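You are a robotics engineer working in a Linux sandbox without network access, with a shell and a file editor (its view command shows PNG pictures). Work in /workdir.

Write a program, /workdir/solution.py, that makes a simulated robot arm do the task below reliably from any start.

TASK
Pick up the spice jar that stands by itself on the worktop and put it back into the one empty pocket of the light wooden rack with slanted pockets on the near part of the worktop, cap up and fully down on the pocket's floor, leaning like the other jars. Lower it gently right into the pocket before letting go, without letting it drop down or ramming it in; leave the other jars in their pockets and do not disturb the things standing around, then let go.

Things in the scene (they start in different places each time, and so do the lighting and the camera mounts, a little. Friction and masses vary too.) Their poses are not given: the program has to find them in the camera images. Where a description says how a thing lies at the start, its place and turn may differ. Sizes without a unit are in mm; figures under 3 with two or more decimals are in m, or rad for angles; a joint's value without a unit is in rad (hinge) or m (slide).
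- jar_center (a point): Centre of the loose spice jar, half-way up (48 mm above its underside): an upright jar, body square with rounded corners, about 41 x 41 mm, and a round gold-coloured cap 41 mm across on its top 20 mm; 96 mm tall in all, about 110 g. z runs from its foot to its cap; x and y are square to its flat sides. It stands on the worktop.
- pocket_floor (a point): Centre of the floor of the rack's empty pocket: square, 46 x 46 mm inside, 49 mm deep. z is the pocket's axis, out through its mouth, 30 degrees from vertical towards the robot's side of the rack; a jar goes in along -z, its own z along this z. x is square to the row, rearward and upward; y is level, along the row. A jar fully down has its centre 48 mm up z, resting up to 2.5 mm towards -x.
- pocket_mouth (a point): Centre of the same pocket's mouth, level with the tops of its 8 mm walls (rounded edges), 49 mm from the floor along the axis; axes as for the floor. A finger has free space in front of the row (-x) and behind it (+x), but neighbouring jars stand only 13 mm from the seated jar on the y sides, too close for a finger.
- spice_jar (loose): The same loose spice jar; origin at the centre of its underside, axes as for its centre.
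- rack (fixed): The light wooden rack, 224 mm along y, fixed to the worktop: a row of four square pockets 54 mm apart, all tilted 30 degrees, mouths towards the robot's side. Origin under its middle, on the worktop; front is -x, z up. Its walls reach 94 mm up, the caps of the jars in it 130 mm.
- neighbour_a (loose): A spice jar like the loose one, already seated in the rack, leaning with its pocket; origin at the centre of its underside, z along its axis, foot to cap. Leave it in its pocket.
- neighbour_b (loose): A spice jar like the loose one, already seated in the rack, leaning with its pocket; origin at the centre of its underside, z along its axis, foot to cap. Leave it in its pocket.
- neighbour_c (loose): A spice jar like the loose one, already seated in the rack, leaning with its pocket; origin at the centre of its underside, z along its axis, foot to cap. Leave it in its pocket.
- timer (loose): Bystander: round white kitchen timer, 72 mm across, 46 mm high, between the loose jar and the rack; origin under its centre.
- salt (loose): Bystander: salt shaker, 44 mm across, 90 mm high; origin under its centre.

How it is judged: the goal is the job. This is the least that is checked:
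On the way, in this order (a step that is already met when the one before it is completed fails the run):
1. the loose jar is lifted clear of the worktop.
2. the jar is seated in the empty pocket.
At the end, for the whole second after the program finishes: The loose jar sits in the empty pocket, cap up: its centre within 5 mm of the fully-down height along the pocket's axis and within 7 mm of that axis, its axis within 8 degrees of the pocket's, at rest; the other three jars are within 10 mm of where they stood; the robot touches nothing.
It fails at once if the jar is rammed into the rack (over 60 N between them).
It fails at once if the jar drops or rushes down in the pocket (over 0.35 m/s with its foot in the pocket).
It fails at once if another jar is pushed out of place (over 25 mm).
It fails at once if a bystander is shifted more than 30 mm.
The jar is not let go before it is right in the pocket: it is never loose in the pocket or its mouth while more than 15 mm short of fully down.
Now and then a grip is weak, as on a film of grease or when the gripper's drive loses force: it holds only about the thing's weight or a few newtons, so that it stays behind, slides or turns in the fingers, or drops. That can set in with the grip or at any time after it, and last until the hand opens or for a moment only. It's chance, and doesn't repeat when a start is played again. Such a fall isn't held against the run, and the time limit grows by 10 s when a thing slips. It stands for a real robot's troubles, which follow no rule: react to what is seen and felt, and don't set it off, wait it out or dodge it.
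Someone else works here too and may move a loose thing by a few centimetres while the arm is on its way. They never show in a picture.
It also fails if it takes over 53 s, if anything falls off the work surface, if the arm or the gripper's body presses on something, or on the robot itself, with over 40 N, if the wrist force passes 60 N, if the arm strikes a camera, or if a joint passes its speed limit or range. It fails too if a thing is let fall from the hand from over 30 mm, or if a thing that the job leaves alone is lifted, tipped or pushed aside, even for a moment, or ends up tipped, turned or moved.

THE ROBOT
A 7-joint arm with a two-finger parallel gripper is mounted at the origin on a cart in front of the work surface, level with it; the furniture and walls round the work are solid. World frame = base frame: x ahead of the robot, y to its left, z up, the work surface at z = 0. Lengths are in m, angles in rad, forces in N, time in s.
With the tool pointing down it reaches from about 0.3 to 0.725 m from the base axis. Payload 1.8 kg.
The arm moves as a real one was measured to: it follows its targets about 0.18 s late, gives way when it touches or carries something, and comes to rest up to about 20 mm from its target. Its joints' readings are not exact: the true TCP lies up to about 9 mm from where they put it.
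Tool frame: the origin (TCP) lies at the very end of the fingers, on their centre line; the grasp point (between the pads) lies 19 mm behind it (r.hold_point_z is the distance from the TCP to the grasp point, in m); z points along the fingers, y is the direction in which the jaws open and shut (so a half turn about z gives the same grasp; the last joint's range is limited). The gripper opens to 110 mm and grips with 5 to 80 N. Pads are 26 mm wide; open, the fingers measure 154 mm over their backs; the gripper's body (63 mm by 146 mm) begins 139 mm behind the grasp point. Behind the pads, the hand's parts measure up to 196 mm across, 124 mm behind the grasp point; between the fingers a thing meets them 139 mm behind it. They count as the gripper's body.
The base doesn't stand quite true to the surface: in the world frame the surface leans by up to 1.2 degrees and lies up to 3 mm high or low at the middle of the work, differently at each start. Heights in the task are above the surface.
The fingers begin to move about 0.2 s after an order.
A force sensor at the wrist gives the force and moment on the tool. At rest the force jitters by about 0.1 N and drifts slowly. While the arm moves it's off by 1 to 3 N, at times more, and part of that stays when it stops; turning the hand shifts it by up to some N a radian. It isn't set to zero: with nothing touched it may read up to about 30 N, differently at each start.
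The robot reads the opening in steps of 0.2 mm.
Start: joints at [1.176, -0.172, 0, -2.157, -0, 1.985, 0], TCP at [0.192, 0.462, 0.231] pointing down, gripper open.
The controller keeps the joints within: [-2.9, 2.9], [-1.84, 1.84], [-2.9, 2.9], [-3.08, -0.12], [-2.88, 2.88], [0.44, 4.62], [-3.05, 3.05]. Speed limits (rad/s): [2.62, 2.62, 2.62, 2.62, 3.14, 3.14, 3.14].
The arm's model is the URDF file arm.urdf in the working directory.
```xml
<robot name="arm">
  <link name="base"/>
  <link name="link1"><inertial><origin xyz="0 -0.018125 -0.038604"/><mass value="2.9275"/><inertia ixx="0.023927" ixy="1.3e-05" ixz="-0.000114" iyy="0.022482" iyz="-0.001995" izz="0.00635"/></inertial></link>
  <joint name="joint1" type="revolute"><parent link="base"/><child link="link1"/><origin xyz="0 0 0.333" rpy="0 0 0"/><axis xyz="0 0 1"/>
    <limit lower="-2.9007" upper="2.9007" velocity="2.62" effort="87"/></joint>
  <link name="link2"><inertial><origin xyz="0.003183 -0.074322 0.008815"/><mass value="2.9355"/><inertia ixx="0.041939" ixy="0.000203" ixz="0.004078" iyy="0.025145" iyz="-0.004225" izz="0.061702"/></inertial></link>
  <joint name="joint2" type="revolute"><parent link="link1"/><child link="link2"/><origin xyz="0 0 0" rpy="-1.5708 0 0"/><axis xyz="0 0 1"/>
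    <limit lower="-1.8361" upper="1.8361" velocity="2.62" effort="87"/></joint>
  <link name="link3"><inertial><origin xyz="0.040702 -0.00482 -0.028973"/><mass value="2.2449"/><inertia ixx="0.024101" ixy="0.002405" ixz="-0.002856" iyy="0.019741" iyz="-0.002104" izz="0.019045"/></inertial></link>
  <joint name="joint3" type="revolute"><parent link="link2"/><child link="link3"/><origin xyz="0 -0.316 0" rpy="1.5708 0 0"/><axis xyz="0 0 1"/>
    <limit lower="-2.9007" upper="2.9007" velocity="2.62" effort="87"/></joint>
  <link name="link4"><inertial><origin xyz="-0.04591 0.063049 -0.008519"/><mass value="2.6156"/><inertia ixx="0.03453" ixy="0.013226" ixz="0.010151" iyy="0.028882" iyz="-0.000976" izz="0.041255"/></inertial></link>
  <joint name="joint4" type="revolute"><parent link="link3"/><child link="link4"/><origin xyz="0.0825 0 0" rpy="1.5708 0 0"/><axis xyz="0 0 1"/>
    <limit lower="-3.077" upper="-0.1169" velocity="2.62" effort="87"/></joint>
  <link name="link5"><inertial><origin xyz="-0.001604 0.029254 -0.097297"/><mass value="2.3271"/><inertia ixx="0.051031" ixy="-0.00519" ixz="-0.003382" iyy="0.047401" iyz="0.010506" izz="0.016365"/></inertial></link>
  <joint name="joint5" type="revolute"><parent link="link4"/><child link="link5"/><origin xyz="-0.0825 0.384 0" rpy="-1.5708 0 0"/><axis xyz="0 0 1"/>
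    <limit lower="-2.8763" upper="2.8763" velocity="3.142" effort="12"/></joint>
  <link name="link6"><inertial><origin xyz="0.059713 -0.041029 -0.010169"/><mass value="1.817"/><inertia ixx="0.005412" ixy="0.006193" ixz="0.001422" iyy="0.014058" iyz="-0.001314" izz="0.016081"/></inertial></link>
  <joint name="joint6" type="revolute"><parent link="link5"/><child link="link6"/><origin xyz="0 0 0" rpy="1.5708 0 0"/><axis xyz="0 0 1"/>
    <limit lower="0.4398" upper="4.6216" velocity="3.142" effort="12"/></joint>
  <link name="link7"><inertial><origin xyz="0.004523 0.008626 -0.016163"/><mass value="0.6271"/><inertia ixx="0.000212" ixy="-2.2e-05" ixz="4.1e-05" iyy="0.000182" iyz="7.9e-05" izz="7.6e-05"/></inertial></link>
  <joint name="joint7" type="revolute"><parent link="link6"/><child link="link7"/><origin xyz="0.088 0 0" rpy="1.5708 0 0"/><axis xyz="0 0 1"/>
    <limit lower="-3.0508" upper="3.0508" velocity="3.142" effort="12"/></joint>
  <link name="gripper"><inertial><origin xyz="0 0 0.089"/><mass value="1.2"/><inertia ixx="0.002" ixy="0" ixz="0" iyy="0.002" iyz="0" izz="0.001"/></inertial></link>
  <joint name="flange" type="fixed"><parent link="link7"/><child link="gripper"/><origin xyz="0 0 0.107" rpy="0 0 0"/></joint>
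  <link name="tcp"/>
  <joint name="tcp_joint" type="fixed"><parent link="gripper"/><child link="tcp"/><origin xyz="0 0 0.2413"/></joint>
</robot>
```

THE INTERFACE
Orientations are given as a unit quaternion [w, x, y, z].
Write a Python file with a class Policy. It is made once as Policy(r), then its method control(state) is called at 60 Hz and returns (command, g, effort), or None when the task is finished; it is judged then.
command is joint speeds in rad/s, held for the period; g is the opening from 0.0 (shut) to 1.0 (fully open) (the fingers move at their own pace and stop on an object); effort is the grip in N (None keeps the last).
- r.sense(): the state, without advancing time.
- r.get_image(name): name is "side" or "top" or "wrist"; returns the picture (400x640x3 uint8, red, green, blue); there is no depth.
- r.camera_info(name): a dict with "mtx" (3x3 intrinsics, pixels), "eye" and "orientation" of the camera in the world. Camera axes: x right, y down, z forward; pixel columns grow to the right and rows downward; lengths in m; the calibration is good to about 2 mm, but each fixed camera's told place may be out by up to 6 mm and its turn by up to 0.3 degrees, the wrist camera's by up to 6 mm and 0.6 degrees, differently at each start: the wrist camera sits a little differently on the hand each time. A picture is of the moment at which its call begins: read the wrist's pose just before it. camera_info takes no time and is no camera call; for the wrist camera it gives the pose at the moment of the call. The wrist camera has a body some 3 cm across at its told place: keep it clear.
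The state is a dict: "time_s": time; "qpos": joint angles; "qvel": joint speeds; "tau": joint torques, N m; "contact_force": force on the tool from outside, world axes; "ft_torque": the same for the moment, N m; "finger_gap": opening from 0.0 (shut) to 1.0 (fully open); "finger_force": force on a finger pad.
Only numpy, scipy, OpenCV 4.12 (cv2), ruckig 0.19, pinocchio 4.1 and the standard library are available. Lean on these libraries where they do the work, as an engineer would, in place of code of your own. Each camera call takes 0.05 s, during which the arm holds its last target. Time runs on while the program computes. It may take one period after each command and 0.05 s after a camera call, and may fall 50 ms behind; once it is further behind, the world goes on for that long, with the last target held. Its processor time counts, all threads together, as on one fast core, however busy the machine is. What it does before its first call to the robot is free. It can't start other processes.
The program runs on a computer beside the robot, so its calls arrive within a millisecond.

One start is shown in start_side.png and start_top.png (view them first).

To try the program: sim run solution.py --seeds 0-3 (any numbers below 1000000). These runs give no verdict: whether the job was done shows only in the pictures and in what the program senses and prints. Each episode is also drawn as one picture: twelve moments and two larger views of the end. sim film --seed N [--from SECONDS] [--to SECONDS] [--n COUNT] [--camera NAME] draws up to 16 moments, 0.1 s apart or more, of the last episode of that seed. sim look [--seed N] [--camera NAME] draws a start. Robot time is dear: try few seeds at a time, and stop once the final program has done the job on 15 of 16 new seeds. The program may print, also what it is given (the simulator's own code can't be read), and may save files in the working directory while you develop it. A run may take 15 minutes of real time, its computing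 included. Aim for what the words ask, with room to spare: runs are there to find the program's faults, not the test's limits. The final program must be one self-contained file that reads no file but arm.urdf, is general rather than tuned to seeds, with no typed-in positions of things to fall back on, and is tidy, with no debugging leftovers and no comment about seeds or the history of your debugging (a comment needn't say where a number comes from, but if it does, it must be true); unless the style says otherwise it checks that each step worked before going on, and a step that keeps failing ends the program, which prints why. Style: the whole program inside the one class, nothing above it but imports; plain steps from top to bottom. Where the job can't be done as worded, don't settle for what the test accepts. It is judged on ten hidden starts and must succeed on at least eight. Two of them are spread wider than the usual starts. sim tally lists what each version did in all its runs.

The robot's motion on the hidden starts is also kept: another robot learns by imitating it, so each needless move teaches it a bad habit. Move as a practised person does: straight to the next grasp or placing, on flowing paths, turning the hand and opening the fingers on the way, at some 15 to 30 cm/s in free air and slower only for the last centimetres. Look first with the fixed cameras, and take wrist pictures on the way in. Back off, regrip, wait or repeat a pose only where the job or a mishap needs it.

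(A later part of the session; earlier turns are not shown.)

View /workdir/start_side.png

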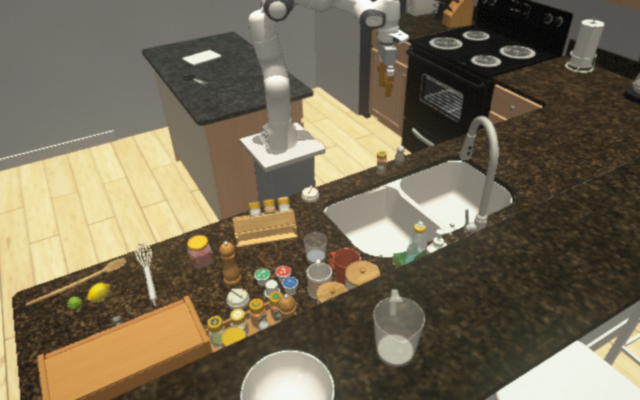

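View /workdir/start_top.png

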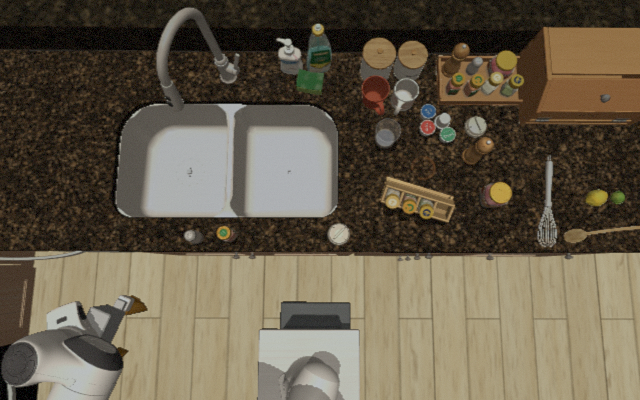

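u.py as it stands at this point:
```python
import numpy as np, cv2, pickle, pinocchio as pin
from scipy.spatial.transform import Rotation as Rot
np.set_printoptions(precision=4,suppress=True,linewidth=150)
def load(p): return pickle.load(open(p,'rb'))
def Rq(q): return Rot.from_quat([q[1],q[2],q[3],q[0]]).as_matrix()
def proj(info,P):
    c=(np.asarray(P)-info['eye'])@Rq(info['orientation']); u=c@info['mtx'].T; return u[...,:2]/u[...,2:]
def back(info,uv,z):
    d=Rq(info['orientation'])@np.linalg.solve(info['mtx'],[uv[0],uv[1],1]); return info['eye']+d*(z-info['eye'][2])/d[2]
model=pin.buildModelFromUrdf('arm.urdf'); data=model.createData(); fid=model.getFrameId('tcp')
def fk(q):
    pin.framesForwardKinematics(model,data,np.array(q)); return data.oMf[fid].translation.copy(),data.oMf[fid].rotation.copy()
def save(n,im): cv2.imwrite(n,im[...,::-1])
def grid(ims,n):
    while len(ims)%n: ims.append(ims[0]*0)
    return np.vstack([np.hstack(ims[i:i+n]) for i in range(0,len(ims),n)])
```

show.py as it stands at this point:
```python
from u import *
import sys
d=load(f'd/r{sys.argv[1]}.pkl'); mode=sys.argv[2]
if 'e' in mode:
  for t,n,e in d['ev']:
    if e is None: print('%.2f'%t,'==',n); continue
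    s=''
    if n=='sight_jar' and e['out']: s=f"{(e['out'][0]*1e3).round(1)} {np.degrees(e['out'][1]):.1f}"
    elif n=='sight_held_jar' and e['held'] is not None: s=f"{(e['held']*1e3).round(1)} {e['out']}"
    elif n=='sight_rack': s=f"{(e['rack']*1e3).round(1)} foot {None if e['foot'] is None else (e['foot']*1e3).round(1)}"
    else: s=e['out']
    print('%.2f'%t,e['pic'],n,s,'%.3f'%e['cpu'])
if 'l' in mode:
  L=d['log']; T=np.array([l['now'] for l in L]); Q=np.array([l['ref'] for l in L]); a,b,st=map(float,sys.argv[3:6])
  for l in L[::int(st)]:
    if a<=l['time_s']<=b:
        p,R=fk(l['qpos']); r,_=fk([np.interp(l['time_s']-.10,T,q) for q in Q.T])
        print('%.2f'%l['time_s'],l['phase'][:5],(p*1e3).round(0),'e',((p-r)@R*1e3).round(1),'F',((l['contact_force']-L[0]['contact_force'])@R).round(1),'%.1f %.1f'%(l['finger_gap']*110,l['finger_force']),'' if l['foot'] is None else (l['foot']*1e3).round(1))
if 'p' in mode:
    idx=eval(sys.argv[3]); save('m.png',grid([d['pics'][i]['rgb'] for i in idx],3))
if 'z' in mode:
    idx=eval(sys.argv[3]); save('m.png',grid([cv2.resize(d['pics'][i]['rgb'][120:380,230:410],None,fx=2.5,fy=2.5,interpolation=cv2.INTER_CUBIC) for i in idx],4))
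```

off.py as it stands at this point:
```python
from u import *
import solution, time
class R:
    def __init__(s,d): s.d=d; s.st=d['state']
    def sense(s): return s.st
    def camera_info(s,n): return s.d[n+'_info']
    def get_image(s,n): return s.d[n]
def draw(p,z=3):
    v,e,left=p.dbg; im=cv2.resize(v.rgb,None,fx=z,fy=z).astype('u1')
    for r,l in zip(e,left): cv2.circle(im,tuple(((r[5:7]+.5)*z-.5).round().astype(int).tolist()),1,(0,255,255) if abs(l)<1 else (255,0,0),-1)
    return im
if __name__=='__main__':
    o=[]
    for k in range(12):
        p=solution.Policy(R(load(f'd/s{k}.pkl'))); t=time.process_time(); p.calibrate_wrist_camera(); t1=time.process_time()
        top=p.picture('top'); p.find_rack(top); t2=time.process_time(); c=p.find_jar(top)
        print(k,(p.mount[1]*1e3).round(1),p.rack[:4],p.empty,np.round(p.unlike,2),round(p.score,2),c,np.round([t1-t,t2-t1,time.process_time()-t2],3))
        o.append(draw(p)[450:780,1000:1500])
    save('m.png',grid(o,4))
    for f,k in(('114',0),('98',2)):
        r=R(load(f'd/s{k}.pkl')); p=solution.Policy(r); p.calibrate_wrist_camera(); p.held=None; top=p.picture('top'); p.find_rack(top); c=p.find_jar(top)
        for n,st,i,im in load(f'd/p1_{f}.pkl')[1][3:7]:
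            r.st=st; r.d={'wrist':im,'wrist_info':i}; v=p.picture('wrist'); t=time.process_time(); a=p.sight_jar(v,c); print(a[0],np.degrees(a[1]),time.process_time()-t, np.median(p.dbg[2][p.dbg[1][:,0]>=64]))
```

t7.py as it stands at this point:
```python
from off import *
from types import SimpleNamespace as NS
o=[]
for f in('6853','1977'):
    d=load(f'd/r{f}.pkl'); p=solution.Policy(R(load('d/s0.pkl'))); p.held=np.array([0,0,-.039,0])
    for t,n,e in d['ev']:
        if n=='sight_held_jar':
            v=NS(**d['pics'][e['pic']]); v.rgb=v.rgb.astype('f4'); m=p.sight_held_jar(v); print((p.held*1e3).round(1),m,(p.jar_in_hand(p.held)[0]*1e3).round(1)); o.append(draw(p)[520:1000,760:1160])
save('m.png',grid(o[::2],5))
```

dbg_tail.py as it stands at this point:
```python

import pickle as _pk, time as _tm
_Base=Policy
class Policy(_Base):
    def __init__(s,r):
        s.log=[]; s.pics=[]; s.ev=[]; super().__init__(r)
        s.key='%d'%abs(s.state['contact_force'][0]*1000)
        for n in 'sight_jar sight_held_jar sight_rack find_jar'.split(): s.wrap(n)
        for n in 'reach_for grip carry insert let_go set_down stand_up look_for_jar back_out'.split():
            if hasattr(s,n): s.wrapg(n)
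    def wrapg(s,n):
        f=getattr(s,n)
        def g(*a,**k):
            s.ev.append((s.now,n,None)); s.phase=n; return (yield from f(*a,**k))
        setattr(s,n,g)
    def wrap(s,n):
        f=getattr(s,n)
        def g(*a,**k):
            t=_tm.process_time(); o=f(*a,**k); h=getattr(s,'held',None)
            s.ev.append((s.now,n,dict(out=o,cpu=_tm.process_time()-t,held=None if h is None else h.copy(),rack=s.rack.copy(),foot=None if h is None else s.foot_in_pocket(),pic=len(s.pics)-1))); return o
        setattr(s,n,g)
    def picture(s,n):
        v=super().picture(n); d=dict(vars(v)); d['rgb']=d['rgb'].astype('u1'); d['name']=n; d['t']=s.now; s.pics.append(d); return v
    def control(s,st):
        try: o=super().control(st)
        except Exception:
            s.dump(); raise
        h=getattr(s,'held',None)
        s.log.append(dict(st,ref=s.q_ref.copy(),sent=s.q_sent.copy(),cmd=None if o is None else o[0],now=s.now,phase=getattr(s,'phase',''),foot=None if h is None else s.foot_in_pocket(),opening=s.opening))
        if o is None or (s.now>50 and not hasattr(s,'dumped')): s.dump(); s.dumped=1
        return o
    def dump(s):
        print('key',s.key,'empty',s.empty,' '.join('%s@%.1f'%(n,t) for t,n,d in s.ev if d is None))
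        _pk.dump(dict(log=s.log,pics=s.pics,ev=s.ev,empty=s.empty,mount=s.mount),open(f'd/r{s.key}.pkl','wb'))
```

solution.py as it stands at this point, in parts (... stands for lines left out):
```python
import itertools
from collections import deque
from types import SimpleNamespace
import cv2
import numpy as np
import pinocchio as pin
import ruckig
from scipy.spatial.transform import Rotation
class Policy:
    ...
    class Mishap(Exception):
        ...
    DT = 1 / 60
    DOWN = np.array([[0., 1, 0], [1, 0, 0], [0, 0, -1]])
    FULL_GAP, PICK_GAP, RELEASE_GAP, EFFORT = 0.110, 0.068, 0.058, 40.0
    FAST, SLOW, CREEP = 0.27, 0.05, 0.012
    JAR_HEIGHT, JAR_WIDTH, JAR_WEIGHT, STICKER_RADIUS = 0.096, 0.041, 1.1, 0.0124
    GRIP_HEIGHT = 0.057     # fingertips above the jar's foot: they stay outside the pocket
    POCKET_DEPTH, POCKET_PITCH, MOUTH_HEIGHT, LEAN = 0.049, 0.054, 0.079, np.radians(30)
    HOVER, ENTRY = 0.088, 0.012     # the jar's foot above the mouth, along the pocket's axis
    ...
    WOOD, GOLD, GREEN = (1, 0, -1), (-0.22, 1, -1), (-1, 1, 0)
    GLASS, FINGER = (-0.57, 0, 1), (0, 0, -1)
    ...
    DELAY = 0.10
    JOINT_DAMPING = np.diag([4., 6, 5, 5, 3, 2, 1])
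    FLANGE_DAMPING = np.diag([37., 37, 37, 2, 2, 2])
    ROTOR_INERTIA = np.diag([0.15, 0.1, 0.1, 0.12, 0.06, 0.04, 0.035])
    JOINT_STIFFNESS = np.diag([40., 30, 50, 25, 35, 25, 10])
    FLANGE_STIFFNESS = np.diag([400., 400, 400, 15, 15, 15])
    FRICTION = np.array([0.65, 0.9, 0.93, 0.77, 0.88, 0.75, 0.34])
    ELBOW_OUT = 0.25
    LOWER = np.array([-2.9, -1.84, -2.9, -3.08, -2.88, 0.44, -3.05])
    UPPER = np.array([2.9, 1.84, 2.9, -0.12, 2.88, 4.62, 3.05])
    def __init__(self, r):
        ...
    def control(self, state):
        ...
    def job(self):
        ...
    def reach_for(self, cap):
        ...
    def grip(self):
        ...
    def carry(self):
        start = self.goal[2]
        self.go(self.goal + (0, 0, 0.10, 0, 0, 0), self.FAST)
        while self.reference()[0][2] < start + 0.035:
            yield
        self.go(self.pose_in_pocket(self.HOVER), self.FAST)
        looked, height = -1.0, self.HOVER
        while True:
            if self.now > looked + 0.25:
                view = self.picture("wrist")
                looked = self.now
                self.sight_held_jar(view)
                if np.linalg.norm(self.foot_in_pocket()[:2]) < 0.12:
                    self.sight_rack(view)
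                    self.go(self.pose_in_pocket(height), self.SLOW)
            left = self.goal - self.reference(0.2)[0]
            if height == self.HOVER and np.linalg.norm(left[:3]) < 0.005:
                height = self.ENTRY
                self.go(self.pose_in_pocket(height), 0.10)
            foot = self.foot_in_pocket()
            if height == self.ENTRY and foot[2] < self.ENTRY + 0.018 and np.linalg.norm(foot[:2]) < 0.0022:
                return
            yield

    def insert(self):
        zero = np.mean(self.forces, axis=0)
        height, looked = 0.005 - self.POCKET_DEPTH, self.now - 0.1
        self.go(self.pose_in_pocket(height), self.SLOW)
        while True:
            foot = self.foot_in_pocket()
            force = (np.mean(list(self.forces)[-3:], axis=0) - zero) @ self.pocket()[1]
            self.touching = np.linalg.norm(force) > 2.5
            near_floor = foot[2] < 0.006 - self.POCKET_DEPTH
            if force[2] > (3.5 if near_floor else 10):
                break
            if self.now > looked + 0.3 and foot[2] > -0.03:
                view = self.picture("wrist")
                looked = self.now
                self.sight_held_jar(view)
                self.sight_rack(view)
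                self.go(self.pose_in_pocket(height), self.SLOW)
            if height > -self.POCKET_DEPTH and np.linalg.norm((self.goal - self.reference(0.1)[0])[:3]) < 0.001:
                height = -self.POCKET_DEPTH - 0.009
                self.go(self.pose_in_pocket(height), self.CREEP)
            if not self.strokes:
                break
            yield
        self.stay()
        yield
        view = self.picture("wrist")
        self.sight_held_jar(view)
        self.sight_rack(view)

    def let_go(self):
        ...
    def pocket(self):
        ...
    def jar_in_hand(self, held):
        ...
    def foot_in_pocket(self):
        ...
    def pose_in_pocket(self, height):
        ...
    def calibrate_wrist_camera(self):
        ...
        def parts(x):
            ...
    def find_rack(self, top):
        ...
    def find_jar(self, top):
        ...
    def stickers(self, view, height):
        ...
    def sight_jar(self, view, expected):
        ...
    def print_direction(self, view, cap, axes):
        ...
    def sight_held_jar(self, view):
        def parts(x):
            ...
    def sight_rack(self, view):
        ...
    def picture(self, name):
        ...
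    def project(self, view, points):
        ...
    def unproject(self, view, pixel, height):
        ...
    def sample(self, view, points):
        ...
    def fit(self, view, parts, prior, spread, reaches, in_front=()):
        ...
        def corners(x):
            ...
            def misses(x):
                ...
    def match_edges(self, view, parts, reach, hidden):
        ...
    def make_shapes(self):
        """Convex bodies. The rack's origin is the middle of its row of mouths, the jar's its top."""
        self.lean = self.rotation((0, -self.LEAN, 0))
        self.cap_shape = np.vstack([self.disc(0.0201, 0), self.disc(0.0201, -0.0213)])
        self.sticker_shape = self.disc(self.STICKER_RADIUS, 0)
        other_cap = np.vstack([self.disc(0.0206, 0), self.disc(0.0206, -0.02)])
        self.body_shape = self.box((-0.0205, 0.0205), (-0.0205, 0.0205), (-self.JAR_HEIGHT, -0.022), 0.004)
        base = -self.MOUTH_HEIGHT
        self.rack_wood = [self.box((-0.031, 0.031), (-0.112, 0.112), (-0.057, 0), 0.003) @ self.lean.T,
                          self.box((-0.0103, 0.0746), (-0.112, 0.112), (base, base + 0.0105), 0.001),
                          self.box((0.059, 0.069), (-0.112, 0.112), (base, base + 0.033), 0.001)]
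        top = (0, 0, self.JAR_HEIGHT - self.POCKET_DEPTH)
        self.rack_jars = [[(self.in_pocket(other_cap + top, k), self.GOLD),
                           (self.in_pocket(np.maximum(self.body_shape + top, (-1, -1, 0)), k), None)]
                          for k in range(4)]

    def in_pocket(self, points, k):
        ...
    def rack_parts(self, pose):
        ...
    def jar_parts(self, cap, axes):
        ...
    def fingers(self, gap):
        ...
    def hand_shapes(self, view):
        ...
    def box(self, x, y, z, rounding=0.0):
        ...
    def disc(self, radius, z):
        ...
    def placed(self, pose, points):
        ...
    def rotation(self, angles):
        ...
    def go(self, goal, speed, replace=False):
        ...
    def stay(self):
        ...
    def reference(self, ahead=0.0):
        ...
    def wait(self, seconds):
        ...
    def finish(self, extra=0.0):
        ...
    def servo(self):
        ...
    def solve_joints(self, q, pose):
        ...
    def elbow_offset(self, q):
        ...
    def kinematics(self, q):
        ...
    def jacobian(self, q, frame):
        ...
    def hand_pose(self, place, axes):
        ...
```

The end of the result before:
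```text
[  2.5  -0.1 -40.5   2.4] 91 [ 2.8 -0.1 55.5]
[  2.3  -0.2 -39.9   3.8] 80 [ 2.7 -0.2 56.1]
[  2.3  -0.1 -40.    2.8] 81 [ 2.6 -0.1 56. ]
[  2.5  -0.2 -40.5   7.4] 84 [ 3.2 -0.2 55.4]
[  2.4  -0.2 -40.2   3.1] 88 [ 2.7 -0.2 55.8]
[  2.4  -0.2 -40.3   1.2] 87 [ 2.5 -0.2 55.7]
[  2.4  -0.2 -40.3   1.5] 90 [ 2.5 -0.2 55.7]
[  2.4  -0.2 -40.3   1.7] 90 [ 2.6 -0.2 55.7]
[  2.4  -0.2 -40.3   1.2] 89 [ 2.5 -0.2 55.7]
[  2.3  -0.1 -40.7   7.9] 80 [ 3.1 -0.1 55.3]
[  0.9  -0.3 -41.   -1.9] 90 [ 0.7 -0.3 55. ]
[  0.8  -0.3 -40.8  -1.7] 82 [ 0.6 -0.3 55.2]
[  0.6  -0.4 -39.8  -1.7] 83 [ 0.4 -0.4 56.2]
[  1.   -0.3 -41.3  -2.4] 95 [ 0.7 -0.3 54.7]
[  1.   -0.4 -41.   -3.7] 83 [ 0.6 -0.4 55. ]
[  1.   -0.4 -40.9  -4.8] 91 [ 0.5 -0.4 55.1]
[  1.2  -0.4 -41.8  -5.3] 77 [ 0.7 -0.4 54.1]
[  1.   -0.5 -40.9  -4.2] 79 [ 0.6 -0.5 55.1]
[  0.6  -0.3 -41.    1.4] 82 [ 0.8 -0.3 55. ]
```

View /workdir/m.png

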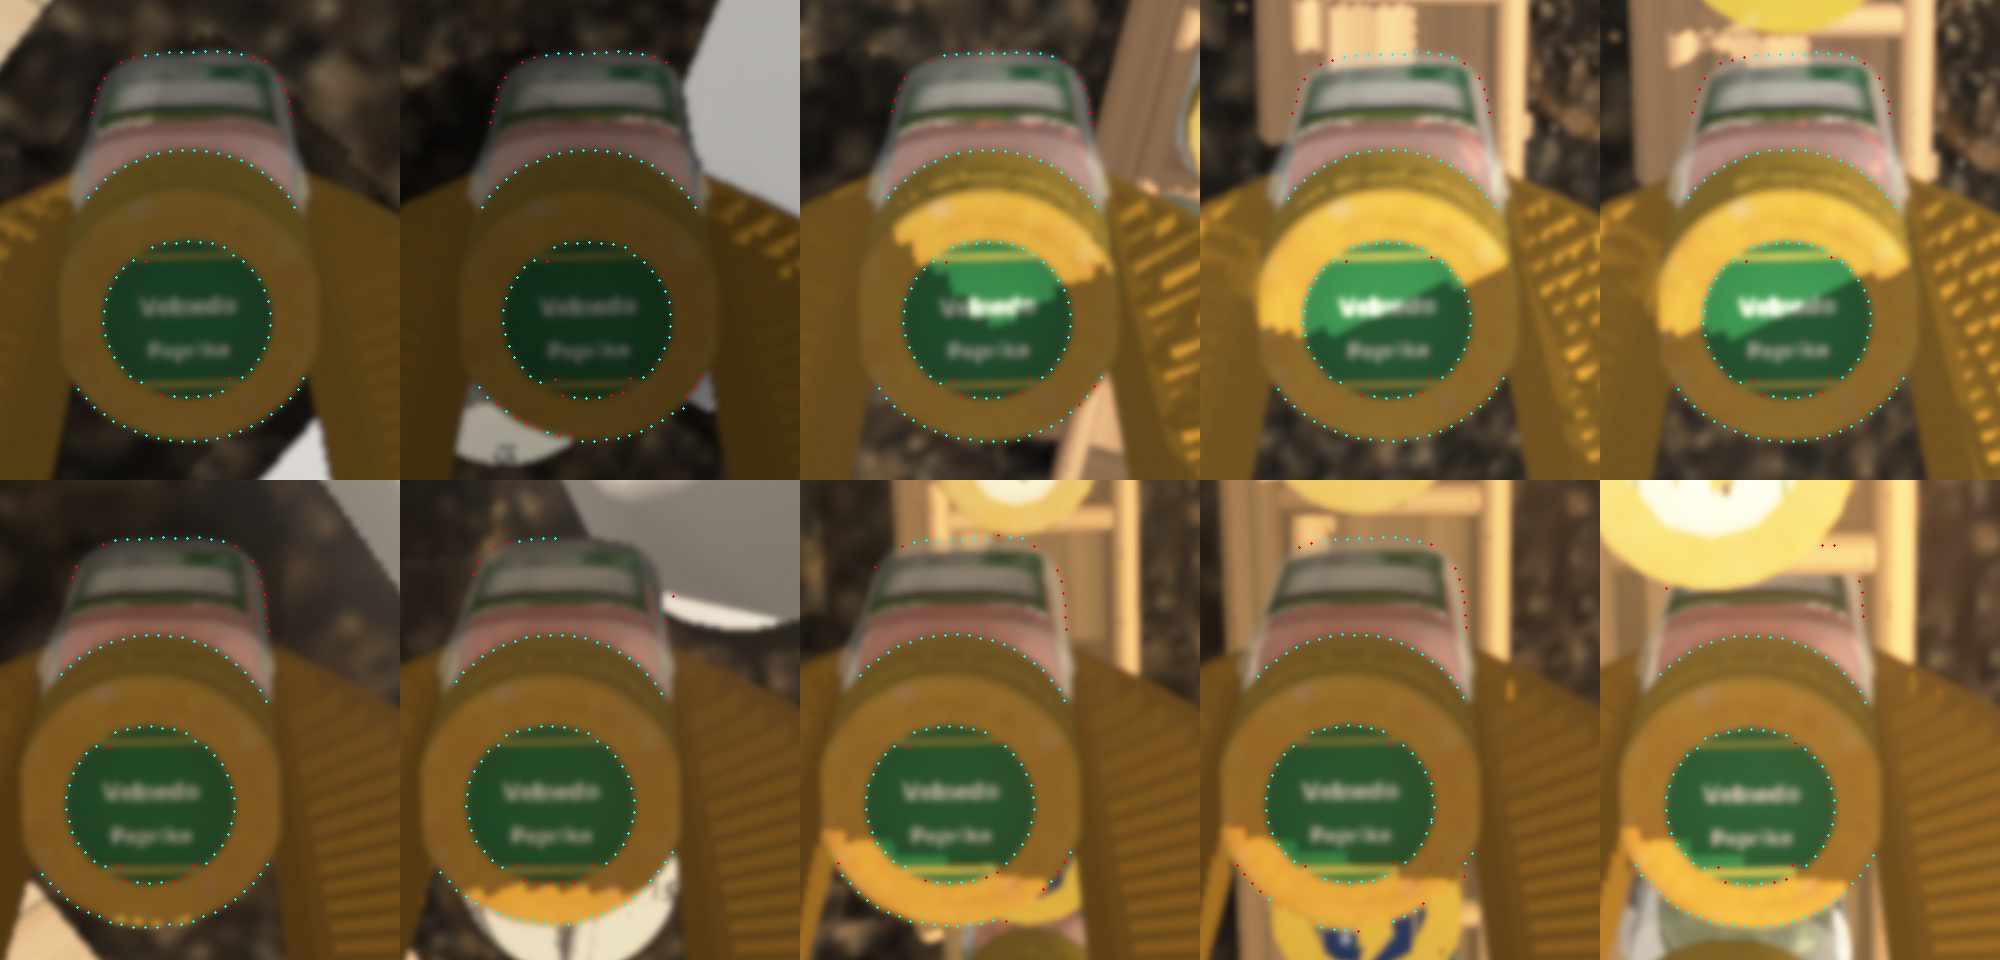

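```bash
cd /workdir; sed -i 's/self.box((-0.0205, 0.0205), (-0.0205, 0.0205), (-self.JAR_HEIGHT, -0.022), 0.004)/self.box((-0.0201, 0.0201), (-0.0201, 0.0201), (-self.JAR_HEIGHT, -0.022), 0.004)/' solution.py
sed -i 's/        if o is None or (s.now>50.*/        if s.now>LIMIT: o=None\n        if o is None: s.dump()/; s/^_Base=Policy/_Base=Policy; LIMIT=14/' dbg_tail.py
cat >> show.py <<'E'
E
cat > summ.py <<'E'
from u import *
import sys
for f in sys.argv[1:]:
    d=load(f'd/r{f}.pkl'); L=d['log']; T=np.array([l['now'] for l in L]); Q=np.array([l['ref'] for l in L])
    H=np.array([e['held'] for t,n,e in d['ev'] if n=='sight_held_jar' and e['held'] is not None])*1e3
    J=np.array([e['out'][0] for t,n,e in d['ev'] if n=='sight_jar' and e['out']])*1e3; j0=[e['out'] for t,n,e in d['ev'] if n=='find_jar'][0]*1e3
    ins=[l for l in L if l['phase']=='insert' and l['foot'] is not None]; F=np.array([l['foot'] for l in ins])*1e3 if ins else np.zeros((1,3)); i=abs(F[:,2]).argmin()
    E={}
    for l in L:
        p,R=fk(l['qpos']); r,_=fk([np.interp(l['time_s']-.10,T,q) for q in Q.T]); E.setdefault(l['phase'][:3],[]).append(np.linalg.norm(((p-r)@R)[:2])*1e3)
    c=[l for l in L if l['phase'] in('carry','insert')]
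    print(f,'T%.1f'%T[-1],'jar',(J[-1]-j0).round(0),'held',H[0].round(1),H[-1].round(1),'entry',F[i,:2].round(1),'end',F[-1].round(1),'err',{k:round(float(max(v)),1) for k,v in E.items()},'gap %.1f ff %.0f'%(min(l['finger_gap'] for l in c)*110,min(l['finger_force'] for l in c[10:])))
E
cat > go.sh <<'E'
cat solution.py dbg_tail.py $2 > dbg.py; sim run dbg.py --seeds $1 > out.txt 2>&1; grep -v "printed:\|drawn" out.txt | sed 's/(forces smoothed.*limit)//' ; grep drawn out.txt | head -1; python3 summ.py $(grep -o "key [0-9]*" out.txt | cut -d' ' -f2)
E
bash go.sh 2-9
```

```text
seed 2: ran (10.83 s, 0.1 s of it while the program computed)
  peaks : {'wrist_N': 4.76, 'joint_speed': 0.36}; upsets: ['spice_jar was moved 19 mm at 1.7 s']
    key 512 empty 0 reach_for@0.1 grip@3.1 carry@3.4 insert@6.5 let_go@8.3
seed 3: ran (10.9 s, 0.13 s of it while the program computed)
  peaks : {'wrist_N': 4.15, 'joint_speed': 0.34}; upsets: ['spice_jar was moved 25 mm at 1.3 s']
    key 6227 empty 1 reach_for@0.1 grip@3.1 carry@3.4 insert@6.5 let_go@8.3
seed 4: ran (8.52 s, 0.1 s of it while the program computed)
  peaks : {'wrist_N': 31.39, 'joint_speed': 0.53}
    key 15492 empty 2 reach_for@0.1 grip@3.2 carry@3.6 insert@5.4 let_go@6.0
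seed 5: ran (10.27 s, 0.13 s of it while the program computed)
  peaks : {'wrist_N': 4.17, 'joint_speed': 0.48}
    key 3038 empty 3 reach_for@0.1 grip@3.1 carry@3.4 insert@5.8 let_go@7.7
seed 6: ran (10.96 s, 0.14 s of it while the program computed)
  peaks : {'wrist_N': 10.1, 'joint_speed': 0.4}
    key 6911 empty 0 reach_for@0.1 grip@2.8 carry@3.1 insert@6.1 let_go@8.4
seed 7: ran (10.62 s, 0.2 s of it while the program computed)
  peaks : {'wrist_N': 3.97, 'joint_speed': 0.38}
    key 3689 empty 1 reach_for@0.1 grip@2.8 carry@3.1 insert@6.2 let_go@8.0
seed 8: ran (10.98 s, 0.15 s of it while the program computed)
  peaks : {'wrist_N': 4.94, 'joint_speed': 0.3}; upsets: ['spice_jar was moved 16 mm at 1.7 s']
    key 262 empty 1 reach_for@0.1 grip@3.1 carry@3.4 insert@6.5 let_go@8.4
seed 9: ran (11.37 s, 0.21 s of it while the program computed)
  peaks : {'wrist_N': 4.33, 'joint_speed': 0.31}; upsets: ['spice_jar was moved 22 mm at 1.7 s']
    key 6876 empty 0 reach_for@0.1 grip@3.1 carry@3.4 insert@7.2 let_go@8.8
8 run
seed 2 drawn, picture: /workdir/pics/film_24_2.png
512 T9.5 jar [10. 11.  3.] held [  0.2  -0.5 -38.3  17. ] [  0.8  -0.5 -40.5  11.3] entry [-0.2  0.9] end [  0.1   0.4 -48.9] err {'rea': 5.0, 'gri': 1.4, 'car': 4.5, 'ins': 1.3, 'let': 3.0} gap 38.8 ff 40
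6227 T9.6 jar [-5. 23. -1.] held [  0.5  -0.  -35.8   4.7] [  0.7  -0.2 -36.4  19.2] entry [-0.1  1.4] end [  0.3   0.6 -48.8] err {'rea': 6.0, 'gri': 0.8, 'car': 4.0, 'ins': 1.8, 'let': 1.6} gap 38.6 ff 40
15492 T7.2 jar [10. -7.  4.] held [  1.9  -0.5 -38.9  -3.8] [  2.4  -0.1 -40.2 -19.7] entry [-1.2  1.8] end [-1.2  1.8  1.1] err {'rea': 4.9, 'gri': 1.3, 'car': 7.5, 'ins': 1.5, 'let': 8.4} gap 38.6 ff 40
3038 T9.0 jar [ 7. -4.  1.] held [  0.4  -0.2 -39.5  13.3] [  0.5  -0.3 -39.8   6.2] entry [0.  1.8] end [ -0.    1.1 -49.7] err {'rea': 6.1, 'gri': 1.8, 'car': 5.2, 'ins': 1.7, 'let': 2.3} gap 38.8 ff 40
6911 T9.7 jar [ 5. -2.  9.] held [  0.7  -0.6 -39.    6.9] [  1.1  -0.7 -43.    7.1] entry [-0.   1.8] end [  1.7  -0.2 -53.4] err {'rea': 6.5, 'gri': 2.0, 'car': 3.4, 'ins': 1.9, 'let': 1.7} gap 38.3 ff 24
3689 T9.3 jar [ 5. -5.  3.] held [  1.9  -0.7 -39.2  10.9] [  1.8  -0.8 -38.9   1.5] entry [-0.3  1. ] end [  0.3   0.7 -49.4] err {'rea': 6.5, 'gri': 2.0, 'car': 3.2, 'ins': 1.7, 'let': 1.9} gap 38.8 ff 40
262 T9.7 jar [18. 12.  2.] held [  2.   -0.3 -38.2  -0.8] [  1.6  -0.4 -36.7   2.9] entry [-0.4  0.8] end [  0.6   0.2 -50.3] err {'rea': 7.0, 'gri': 0.7, 'car': 3.8, 'ins': 1.9, 'let': 1.7} gap 38.6 ff 40
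6876 T10.1 jar [-19. -15.   1.] held [  1.   -0.2 -39.1   7. ] [  1.4  -0.3 -39.7  -1.7] entry [-0.6  1. ] end [ -0.2   0.4 -47.4] err {'rea': 11.3, 'gri': 0.9, 'car': 4.0, 'ins': 1.9, 'let': 1.9} gap 38.8 ff 40
```

```bash
cd /workdir; python3 show.py 15492 el 4.6 6.2 4 | tail -42; python3 show.py 6911 el 7.4 8.7 4 | tail -42; cat > t7.py <<'E'
from off import *
import sys
from types import SimpleNamespace as NS
o=[]
for f,idx in eval(sys.argv[1]):
    d=load(f'd/r{f}.pkl'); p=solution.Policy(R(load('d/s0.pkl'))); p.held=np.array([0,0,-.039,0]); p.empty=d['empty']; oo=[]
    for t,n,e in d['ev']:
        if n=='sight_held_jar':
            v=NS(**d['pics'][e['pic']]); v.rgb=v.rgb.astype('f4'); p.rack=e['rack']; m=p.sight_held_jar(v); a=p.dbg
            p.rack_spread=np.eye(6)*.002**2; p.rack_seen=1; p.sight_rack(v); p.dbg=(v,np.vstack([a[1],p.dbg[1]]),np.r_[a[2],p.dbg[2]])
            oo.append(draw(p)[100:1000,740:1180])
    o+=[oo[i] for i in idx]
save('m.png',grid(o,4))
E
python3 t7.py "[(15492,[0,-3,-2,-1]),(6911,[0,-4,-2,-1])]"
```

View /workdir/m.png

```text
0.10 1 find_jar [ 0.445  -0.0238  0.096 ] 0.011
0.10 == reach_for
2.07 2 sight_jar [457.7 -33.4  97.1] 67.5 0.015
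2.33 3 sight_jar [456.7 -32.4  98.6] 67.5 0.012
2.60 4 sight_jar [455.6 -31.8  99.7] 67.5 0.006
2.87 5 sight_jar [455.  -30.9 100.3] 69.0 0.007
3.25 == grip
3.57 == carry
4.00 6 sight_held_jar [  1.9  -0.5 -38.9  -3.8] 92 0.005
4.32 7 sight_held_jar [  1.8  -0.5 -38.4  -2.4] 85 0.004
4.63 8 sight_held_jar [  2.   -0.5 -39.   -1.3] 88 0.000
4.63 8 sight_rack [ 542.1 -212.7   79.  -419.6   -0.    -0. ] foot [-35.1  32.4  90.6] 0.008
4.95 9 sight_held_jar [  2.1  -0.4 -39.3  -6.6] 84 0.003
4.95 9 sight_rack [ 542.1 -212.7   79.  -419.6   -0.    -0. ] foot [-1.7  0.3 73.2] 0.008
5.27 10 sight_held_jar [  2.2  -0.5 -39.5  -8.8] 80 0.004
5.27 10 sight_rack [ 542.1 -212.7   79.  -419.6   -0.    -0. ] foot [-1.7  0.2 41.6] 0.008
5.40 == insert
5.67 11 sight_held_jar [  2.2  -0.5 -39.6  -9.4] 77 0.004
5.67 11 sight_rack [ 544.7 -215.2   75.8 -408.4  -29.9   -0.8] foot [-1.5  1.2 12.6] 0.020
5.95 12 sight_held_jar [  2.4  -0.1 -40.2 -19.7] 79 0.003
5.95 12 sight_rack [ 544.1 -215.3   76.  -406.2  -33.6   -2. ] foot [4.9 5.6 0.8] 0.008
5.95 == let_go
4.68 carry [ 481. -134.  198.] e [-5.   5.5 -1.8] F [-2.   1.3  1.7] 38.6 40.0 [-24.2  22.1  90.3]
4.75 carry [ 482. -144.  200.] e [-3.5  1.9 -1.6] F [-1.7  0.8 -0.6] 38.6 40.0 [-16.   13.1  89.7]
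4.82 carry [ 485. -152.  200.] e [-2.1  0.7 -1. ] F [-0.9  0.5 -1.8] 38.6 40.0 [-8.5  6.6 86.1]
4.88 carry [ 489. -158.  197.] e [-1.1  0.  -0.3] F [ 0.4 -0.3  0.1] 38.6 40.0 [-3.5  2.6 80. ]
5.00 carry [ 495. -163.  186.] e [-0.9 -1.3  0.6] F [ 0.5 -1.   1.4] 38.6 40.0 [-1.7 -0.2 67.9]
5.07 carry [ 497. -165.  180.] e [-0.8 -2.4  0.2] F [ 1.6 -2.3  1.2] 38.6 40.0 [-2.8 -0.3 61.6]
5.13 carry [ 500. -166.  175.] e [-0.5 -2.4 -0.2] F [ 1.4 -1.2  0.9] 38.6 40.0 [-2.7  0.1 55.2]
5.20 carry [ 503. -167.  169.] e [-0.3 -2.  -0.1] F [-0.  -1.3  1.8] 38.6 40.0 [-2.2  0.3 48.4]
5.32 carry [ 509. -170.  159.] e [-0.4 -1.2  0.3] F [ 0.3 -0.2  1.5] 38.6 40.0 [-1.4 -0.  36.5]
5.38 carry [ 512. -172.  154.] e [-0.6 -1.1 -0.3] F [ 0.1 -1.6  0.4] 38.6 40.0 [-1.3 -0.4 30.5]
5.45 inser [ 515. -173.  149.] e [-0.4 -0.3 -1. ] F [-0.4 -1.4  2. ] 38.6 40.0 [-0.4 -0.2 24.4]
5.52 inser [ 518. -175.  144.] e [-0.2  0.  -1.3] F [ 0.6 -1.   2.3] 38.6 40.0 [ 0.1 -0.2 18.6]
5.58 inser [ 521. -176.  140.] e [-0.2 -0.2 -0.6] F [ 1.1 -0.4  1. ] 38.6 40.0 [-0.1 -0.2 13.6]
5.70 inser [ 523. -177.  133.] e [-0.1 -1.1  0.9] F [0.  0.3 0.9] 38.6 40.0 [-1.9  1.2 10.6]
5.77 inser [ 525. -177.  130.] e [-0.  -1.4  0.9] F [-0.  -0.4  0.7] 38.6 40.0 [-2.4  1.3  7.3]
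5.83 inser [ 526. -178.  127.] e [ 0.1 -1.3  0.8] F [-0.3 -0.3  0.6] 38.6 40.0 [-2.2  1.4  4. ]
5.90 let_g [ 529. -178.  125.] e [ 1.6  0.2 -0.3] F [ -4.6  -6.5 -38.9] 38.8 40.1 
6.02 let_g [ 535. -176.  128.] e [5.4 6.3 0.4] F [ -0.2  -3.  -19.7] 38.8 40.1 
6.08 let_g [ 535. -176.  128.] e [5.2 6.  0.1] F [ -0.  -1. -12.] 38.6 40.0 
6.15 let_g [ 533. -176.  127.] e [ 4.   3.9 -0.6] F [ 0.4 -0.6  1.6] 38.6 40.0 
3.56 6 sight_held_jar [  0.7  -0.6 -39.    6.9] 97 0.002
3.88 7 sight_held_jar [  0.7  -0.6 -39.    8.1] 96 0.003
4.19 8 sight_held_jar [  0.3  -0.5 -38.   10.5] 91 0.002
4.51 9 sight_held_jar [  0.6  -0.7 -38.9  10.6] 92 0.001
4.83 10 sight_held_jar [  0.7  -0.6 -39.1   7.9] 97 0.004
5.14 11 sight_held_jar [  0.6  -0.7 -38.8   8.8] 96 0.004
5.14 11 sight_rack [ 604.2 -284.5   86.5 -299.8   -0.9   -9.8] foot [-43.1  80.2  97. ] 0.012
5.46 12 sight_held_jar [  0.7  -0.7 -39.    5.4] 94 0.002
5.46 12 sight_rack [ 603.2 -284.5   85.6 -301.    -0.1   -9.1] foot [-7.9 12.8 85. ] 0.008
5.78 13 sight_held_jar [  0.8  -0.7 -39.1   6.3] 101 0.003
5.78 13 sight_rack [ 603.2 -284.5   84.7 -301.8    1.3   -9.5] foot [-0.7 -1.2 57.9] 0.012
6.09 14 sight_held_jar [  0.7  -0.7 -38.9   6.4] 95 0.004
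6.09 14 sight_rack [ 603.4 -284.2   83.9 -302.4    2.2  -10. ] foot [-0.6 -0.  25.2] 0.004
6.09 == insert
6.36 15 sight_held_jar [  0.7  -0.7 -38.9   5.5] 97 0.003
6.36 15 sight_rack [ 603.5 -284.    83.4 -302.8    2.7  -10.4] foot [-0.   1.5  7. ] 0.008
6.72 16 sight_held_jar [  0.7  -0.8 -39.    6.4] 93 0.003
6.72 16 sight_rack [ 603.5 -283.9   83.1 -303.1    3.1  -10.7] foot [  0.5   0.2 -10.2] 0.004
7.08 17 sight_held_jar [  0.7  -0.8 -38.9  -2.6] 91 0.002
7.08 17 sight_rack [ 603.4 -283.6   83.  -303.4    3.3  -10.9] foot [  0.4  -0.9 -27.8] 0.008
8.39 18 sight_held_jar [  1.1  -0.7 -43.    7.1] 92 0.001
8.39 18 sight_rack [ 603.2 -283.5   82.4 -303.7    3.8  -11. ] foot [  2.5   1.  -49. ] 0.008
8.39 == let_go
7.44 inser [ 574. -360.   96.] e [-0.2  0.5 -0.5] F [-0.1  0.   0.8] 38.8 23.6 [  0.5  -0.3 -44.2]
7.51 inser [ 574. -360.   95.] e [-0.1  0.4 -0.3] F [-0.4 -0.6  1.1] 38.8 23.6 [  0.4  -0.2 -45.6]
7.58 inser [ 575. -360.   93.] e [0.2 0.2 0. ] F [-0.7 -0.5  0.9] 38.8 23.6 [  0.2   0.2 -46.7]
7.64 inser [ 575. -360.   93.] e [ 0.5 -0.   0.2] F [ 0.  -0.4  1.4] 38.8 23.6 [  0.    0.6 -47.6]
7.71 inser [ 576. -360.   92.] e [ 0.7 -0.   0.1] F [ 0.4 -0.5  0.5] 38.8 23.6 [  0.    0.8 -48.4]
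7.78 inser [ 576. -360.   91.] e [ 0.7 -0.1 -0. ] F [ 0.2 -0.4  0.7] 38.8 23.6 [  0.    0.8 -49. ]
7.84 inser [ 576. -360.   91.] e [ 0.7  0.1 -0.4] F [ 0.3 -0.8 -1.9] 38.8 23.6 [  0.2   0.8 -49.4]
7.91 inser [ 577. -360.   91.] e [ 0.6  0.6 -1.2] F [ 0.2 -1.  -2.2] 38.8 23.6 [  0.7   0.7 -49.4]
7.97 inser [ 577. -360.   91.] e [ 0.4  1.1 -1.9] F [ 0.1 -1.1 -2.6] 38.8 23.6 [  1.2   0.4 -49.5]
8.04 inser [ 577. -361.   91.] e [ 0.2  1.4 -2.6] F [ 0.1 -0.9 -2.7] 38.8 23.6 [  1.6   0.1 -49.7]
8.11 inser [ 578. -361.   91.] e [ 0.   1.5 -2.8] F [ 0.1 -1.1 -3. ] 38.8 23.6 [  1.7  -0.  -50.2]
8.18 inser [ 578. -361.   90.] e [-0.1  1.6 -2.8] F [-0.1 -0.8 -2.8] 38.8 23.6 [  1.7  -0.1 -51.1]
8.24 inser [ 579. -361.   89.] e [-0.1  1.5 -2.5] F [ 0.3 -1.  -2.1] 38.8 23.6 [  1.7  -0.2 -52.1]
8.31 inser [ 579. -362.   88.] e [-0.2  1.5 -2.2] F [-0.2 -1.  -2.4] 38.8 23.6 [  1.7  -0.2 -53.2]
8.43 let_g [ 579. -362.   88.] e [0.  0.3 0. ] F [ 0.5 -3.4 -9.1] 38.1 40.0 
8.49 let_g [ 579. -362.   88.] e [0.1 0.3 0. ] F [ 0.2 -3.4 -8.6] 38.1 40.0 
8.56 let_g [ 579. -362.   88.] e [0.  0.2 0. ] F [ 0.2 -2.5 -7.1] 38.1 40.0 
8.62 let_g [ 579. -362.   88.] e [ 0.   0.2 -0. ] F [ 0.1  0.2 -0.2] 43.0 0.0 
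8.69 let_g [ 579. -362.   88.] e [ 0.   0.2 -0. ] F [ 0.3 -0.  -0.5] 54.2 0.0
```

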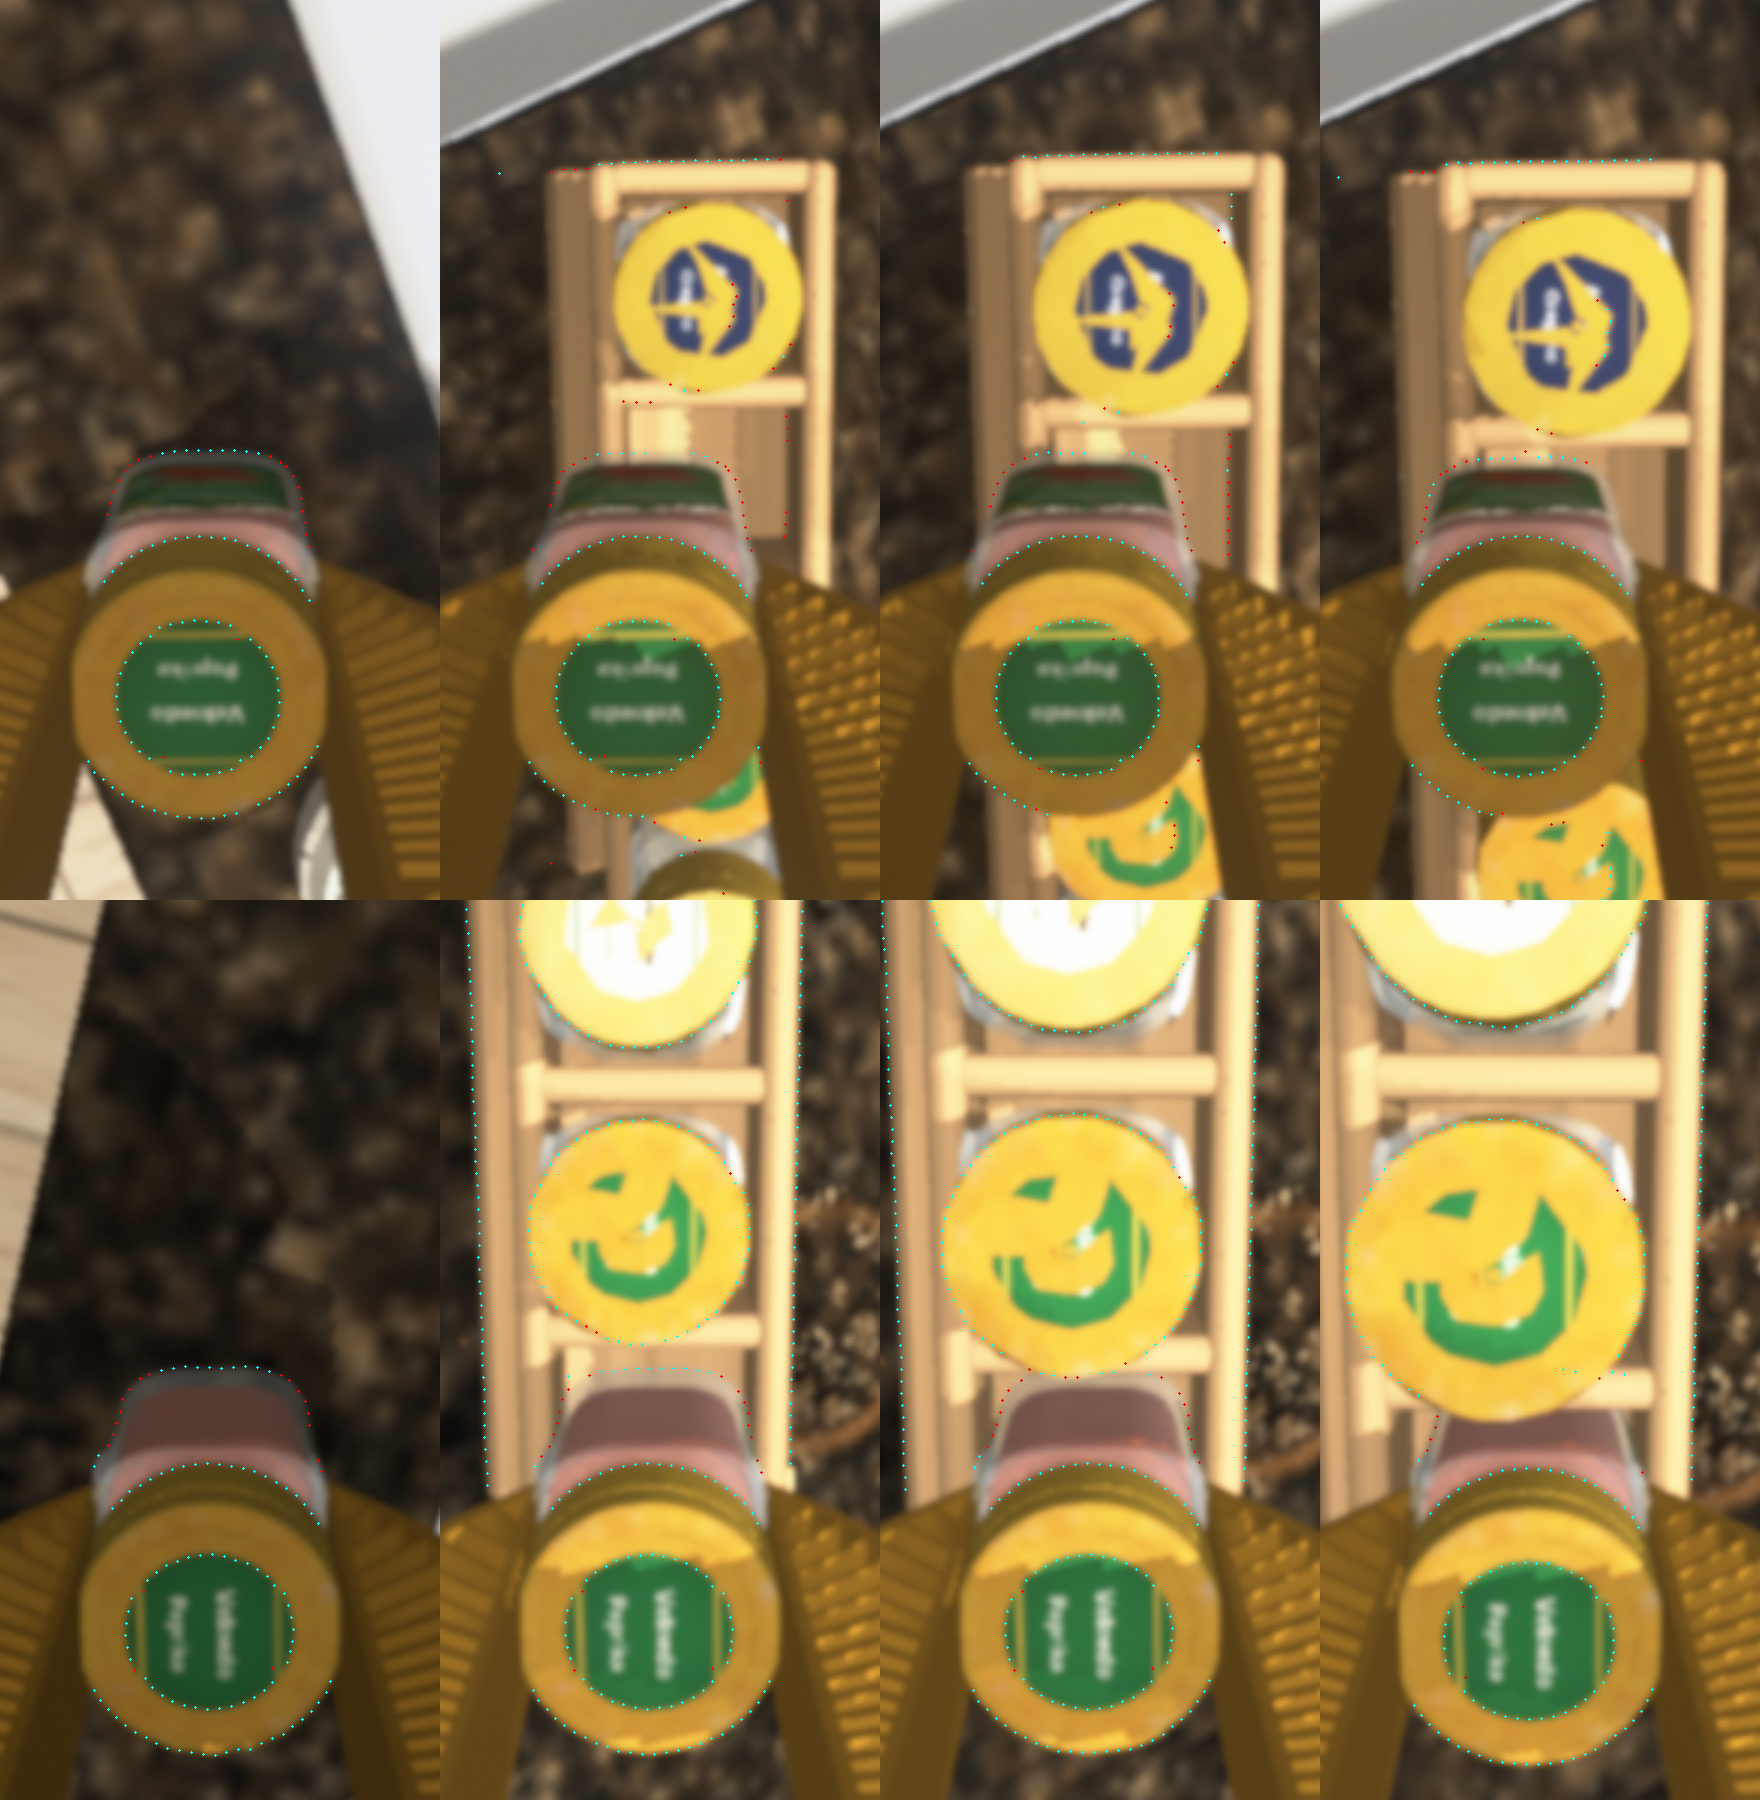

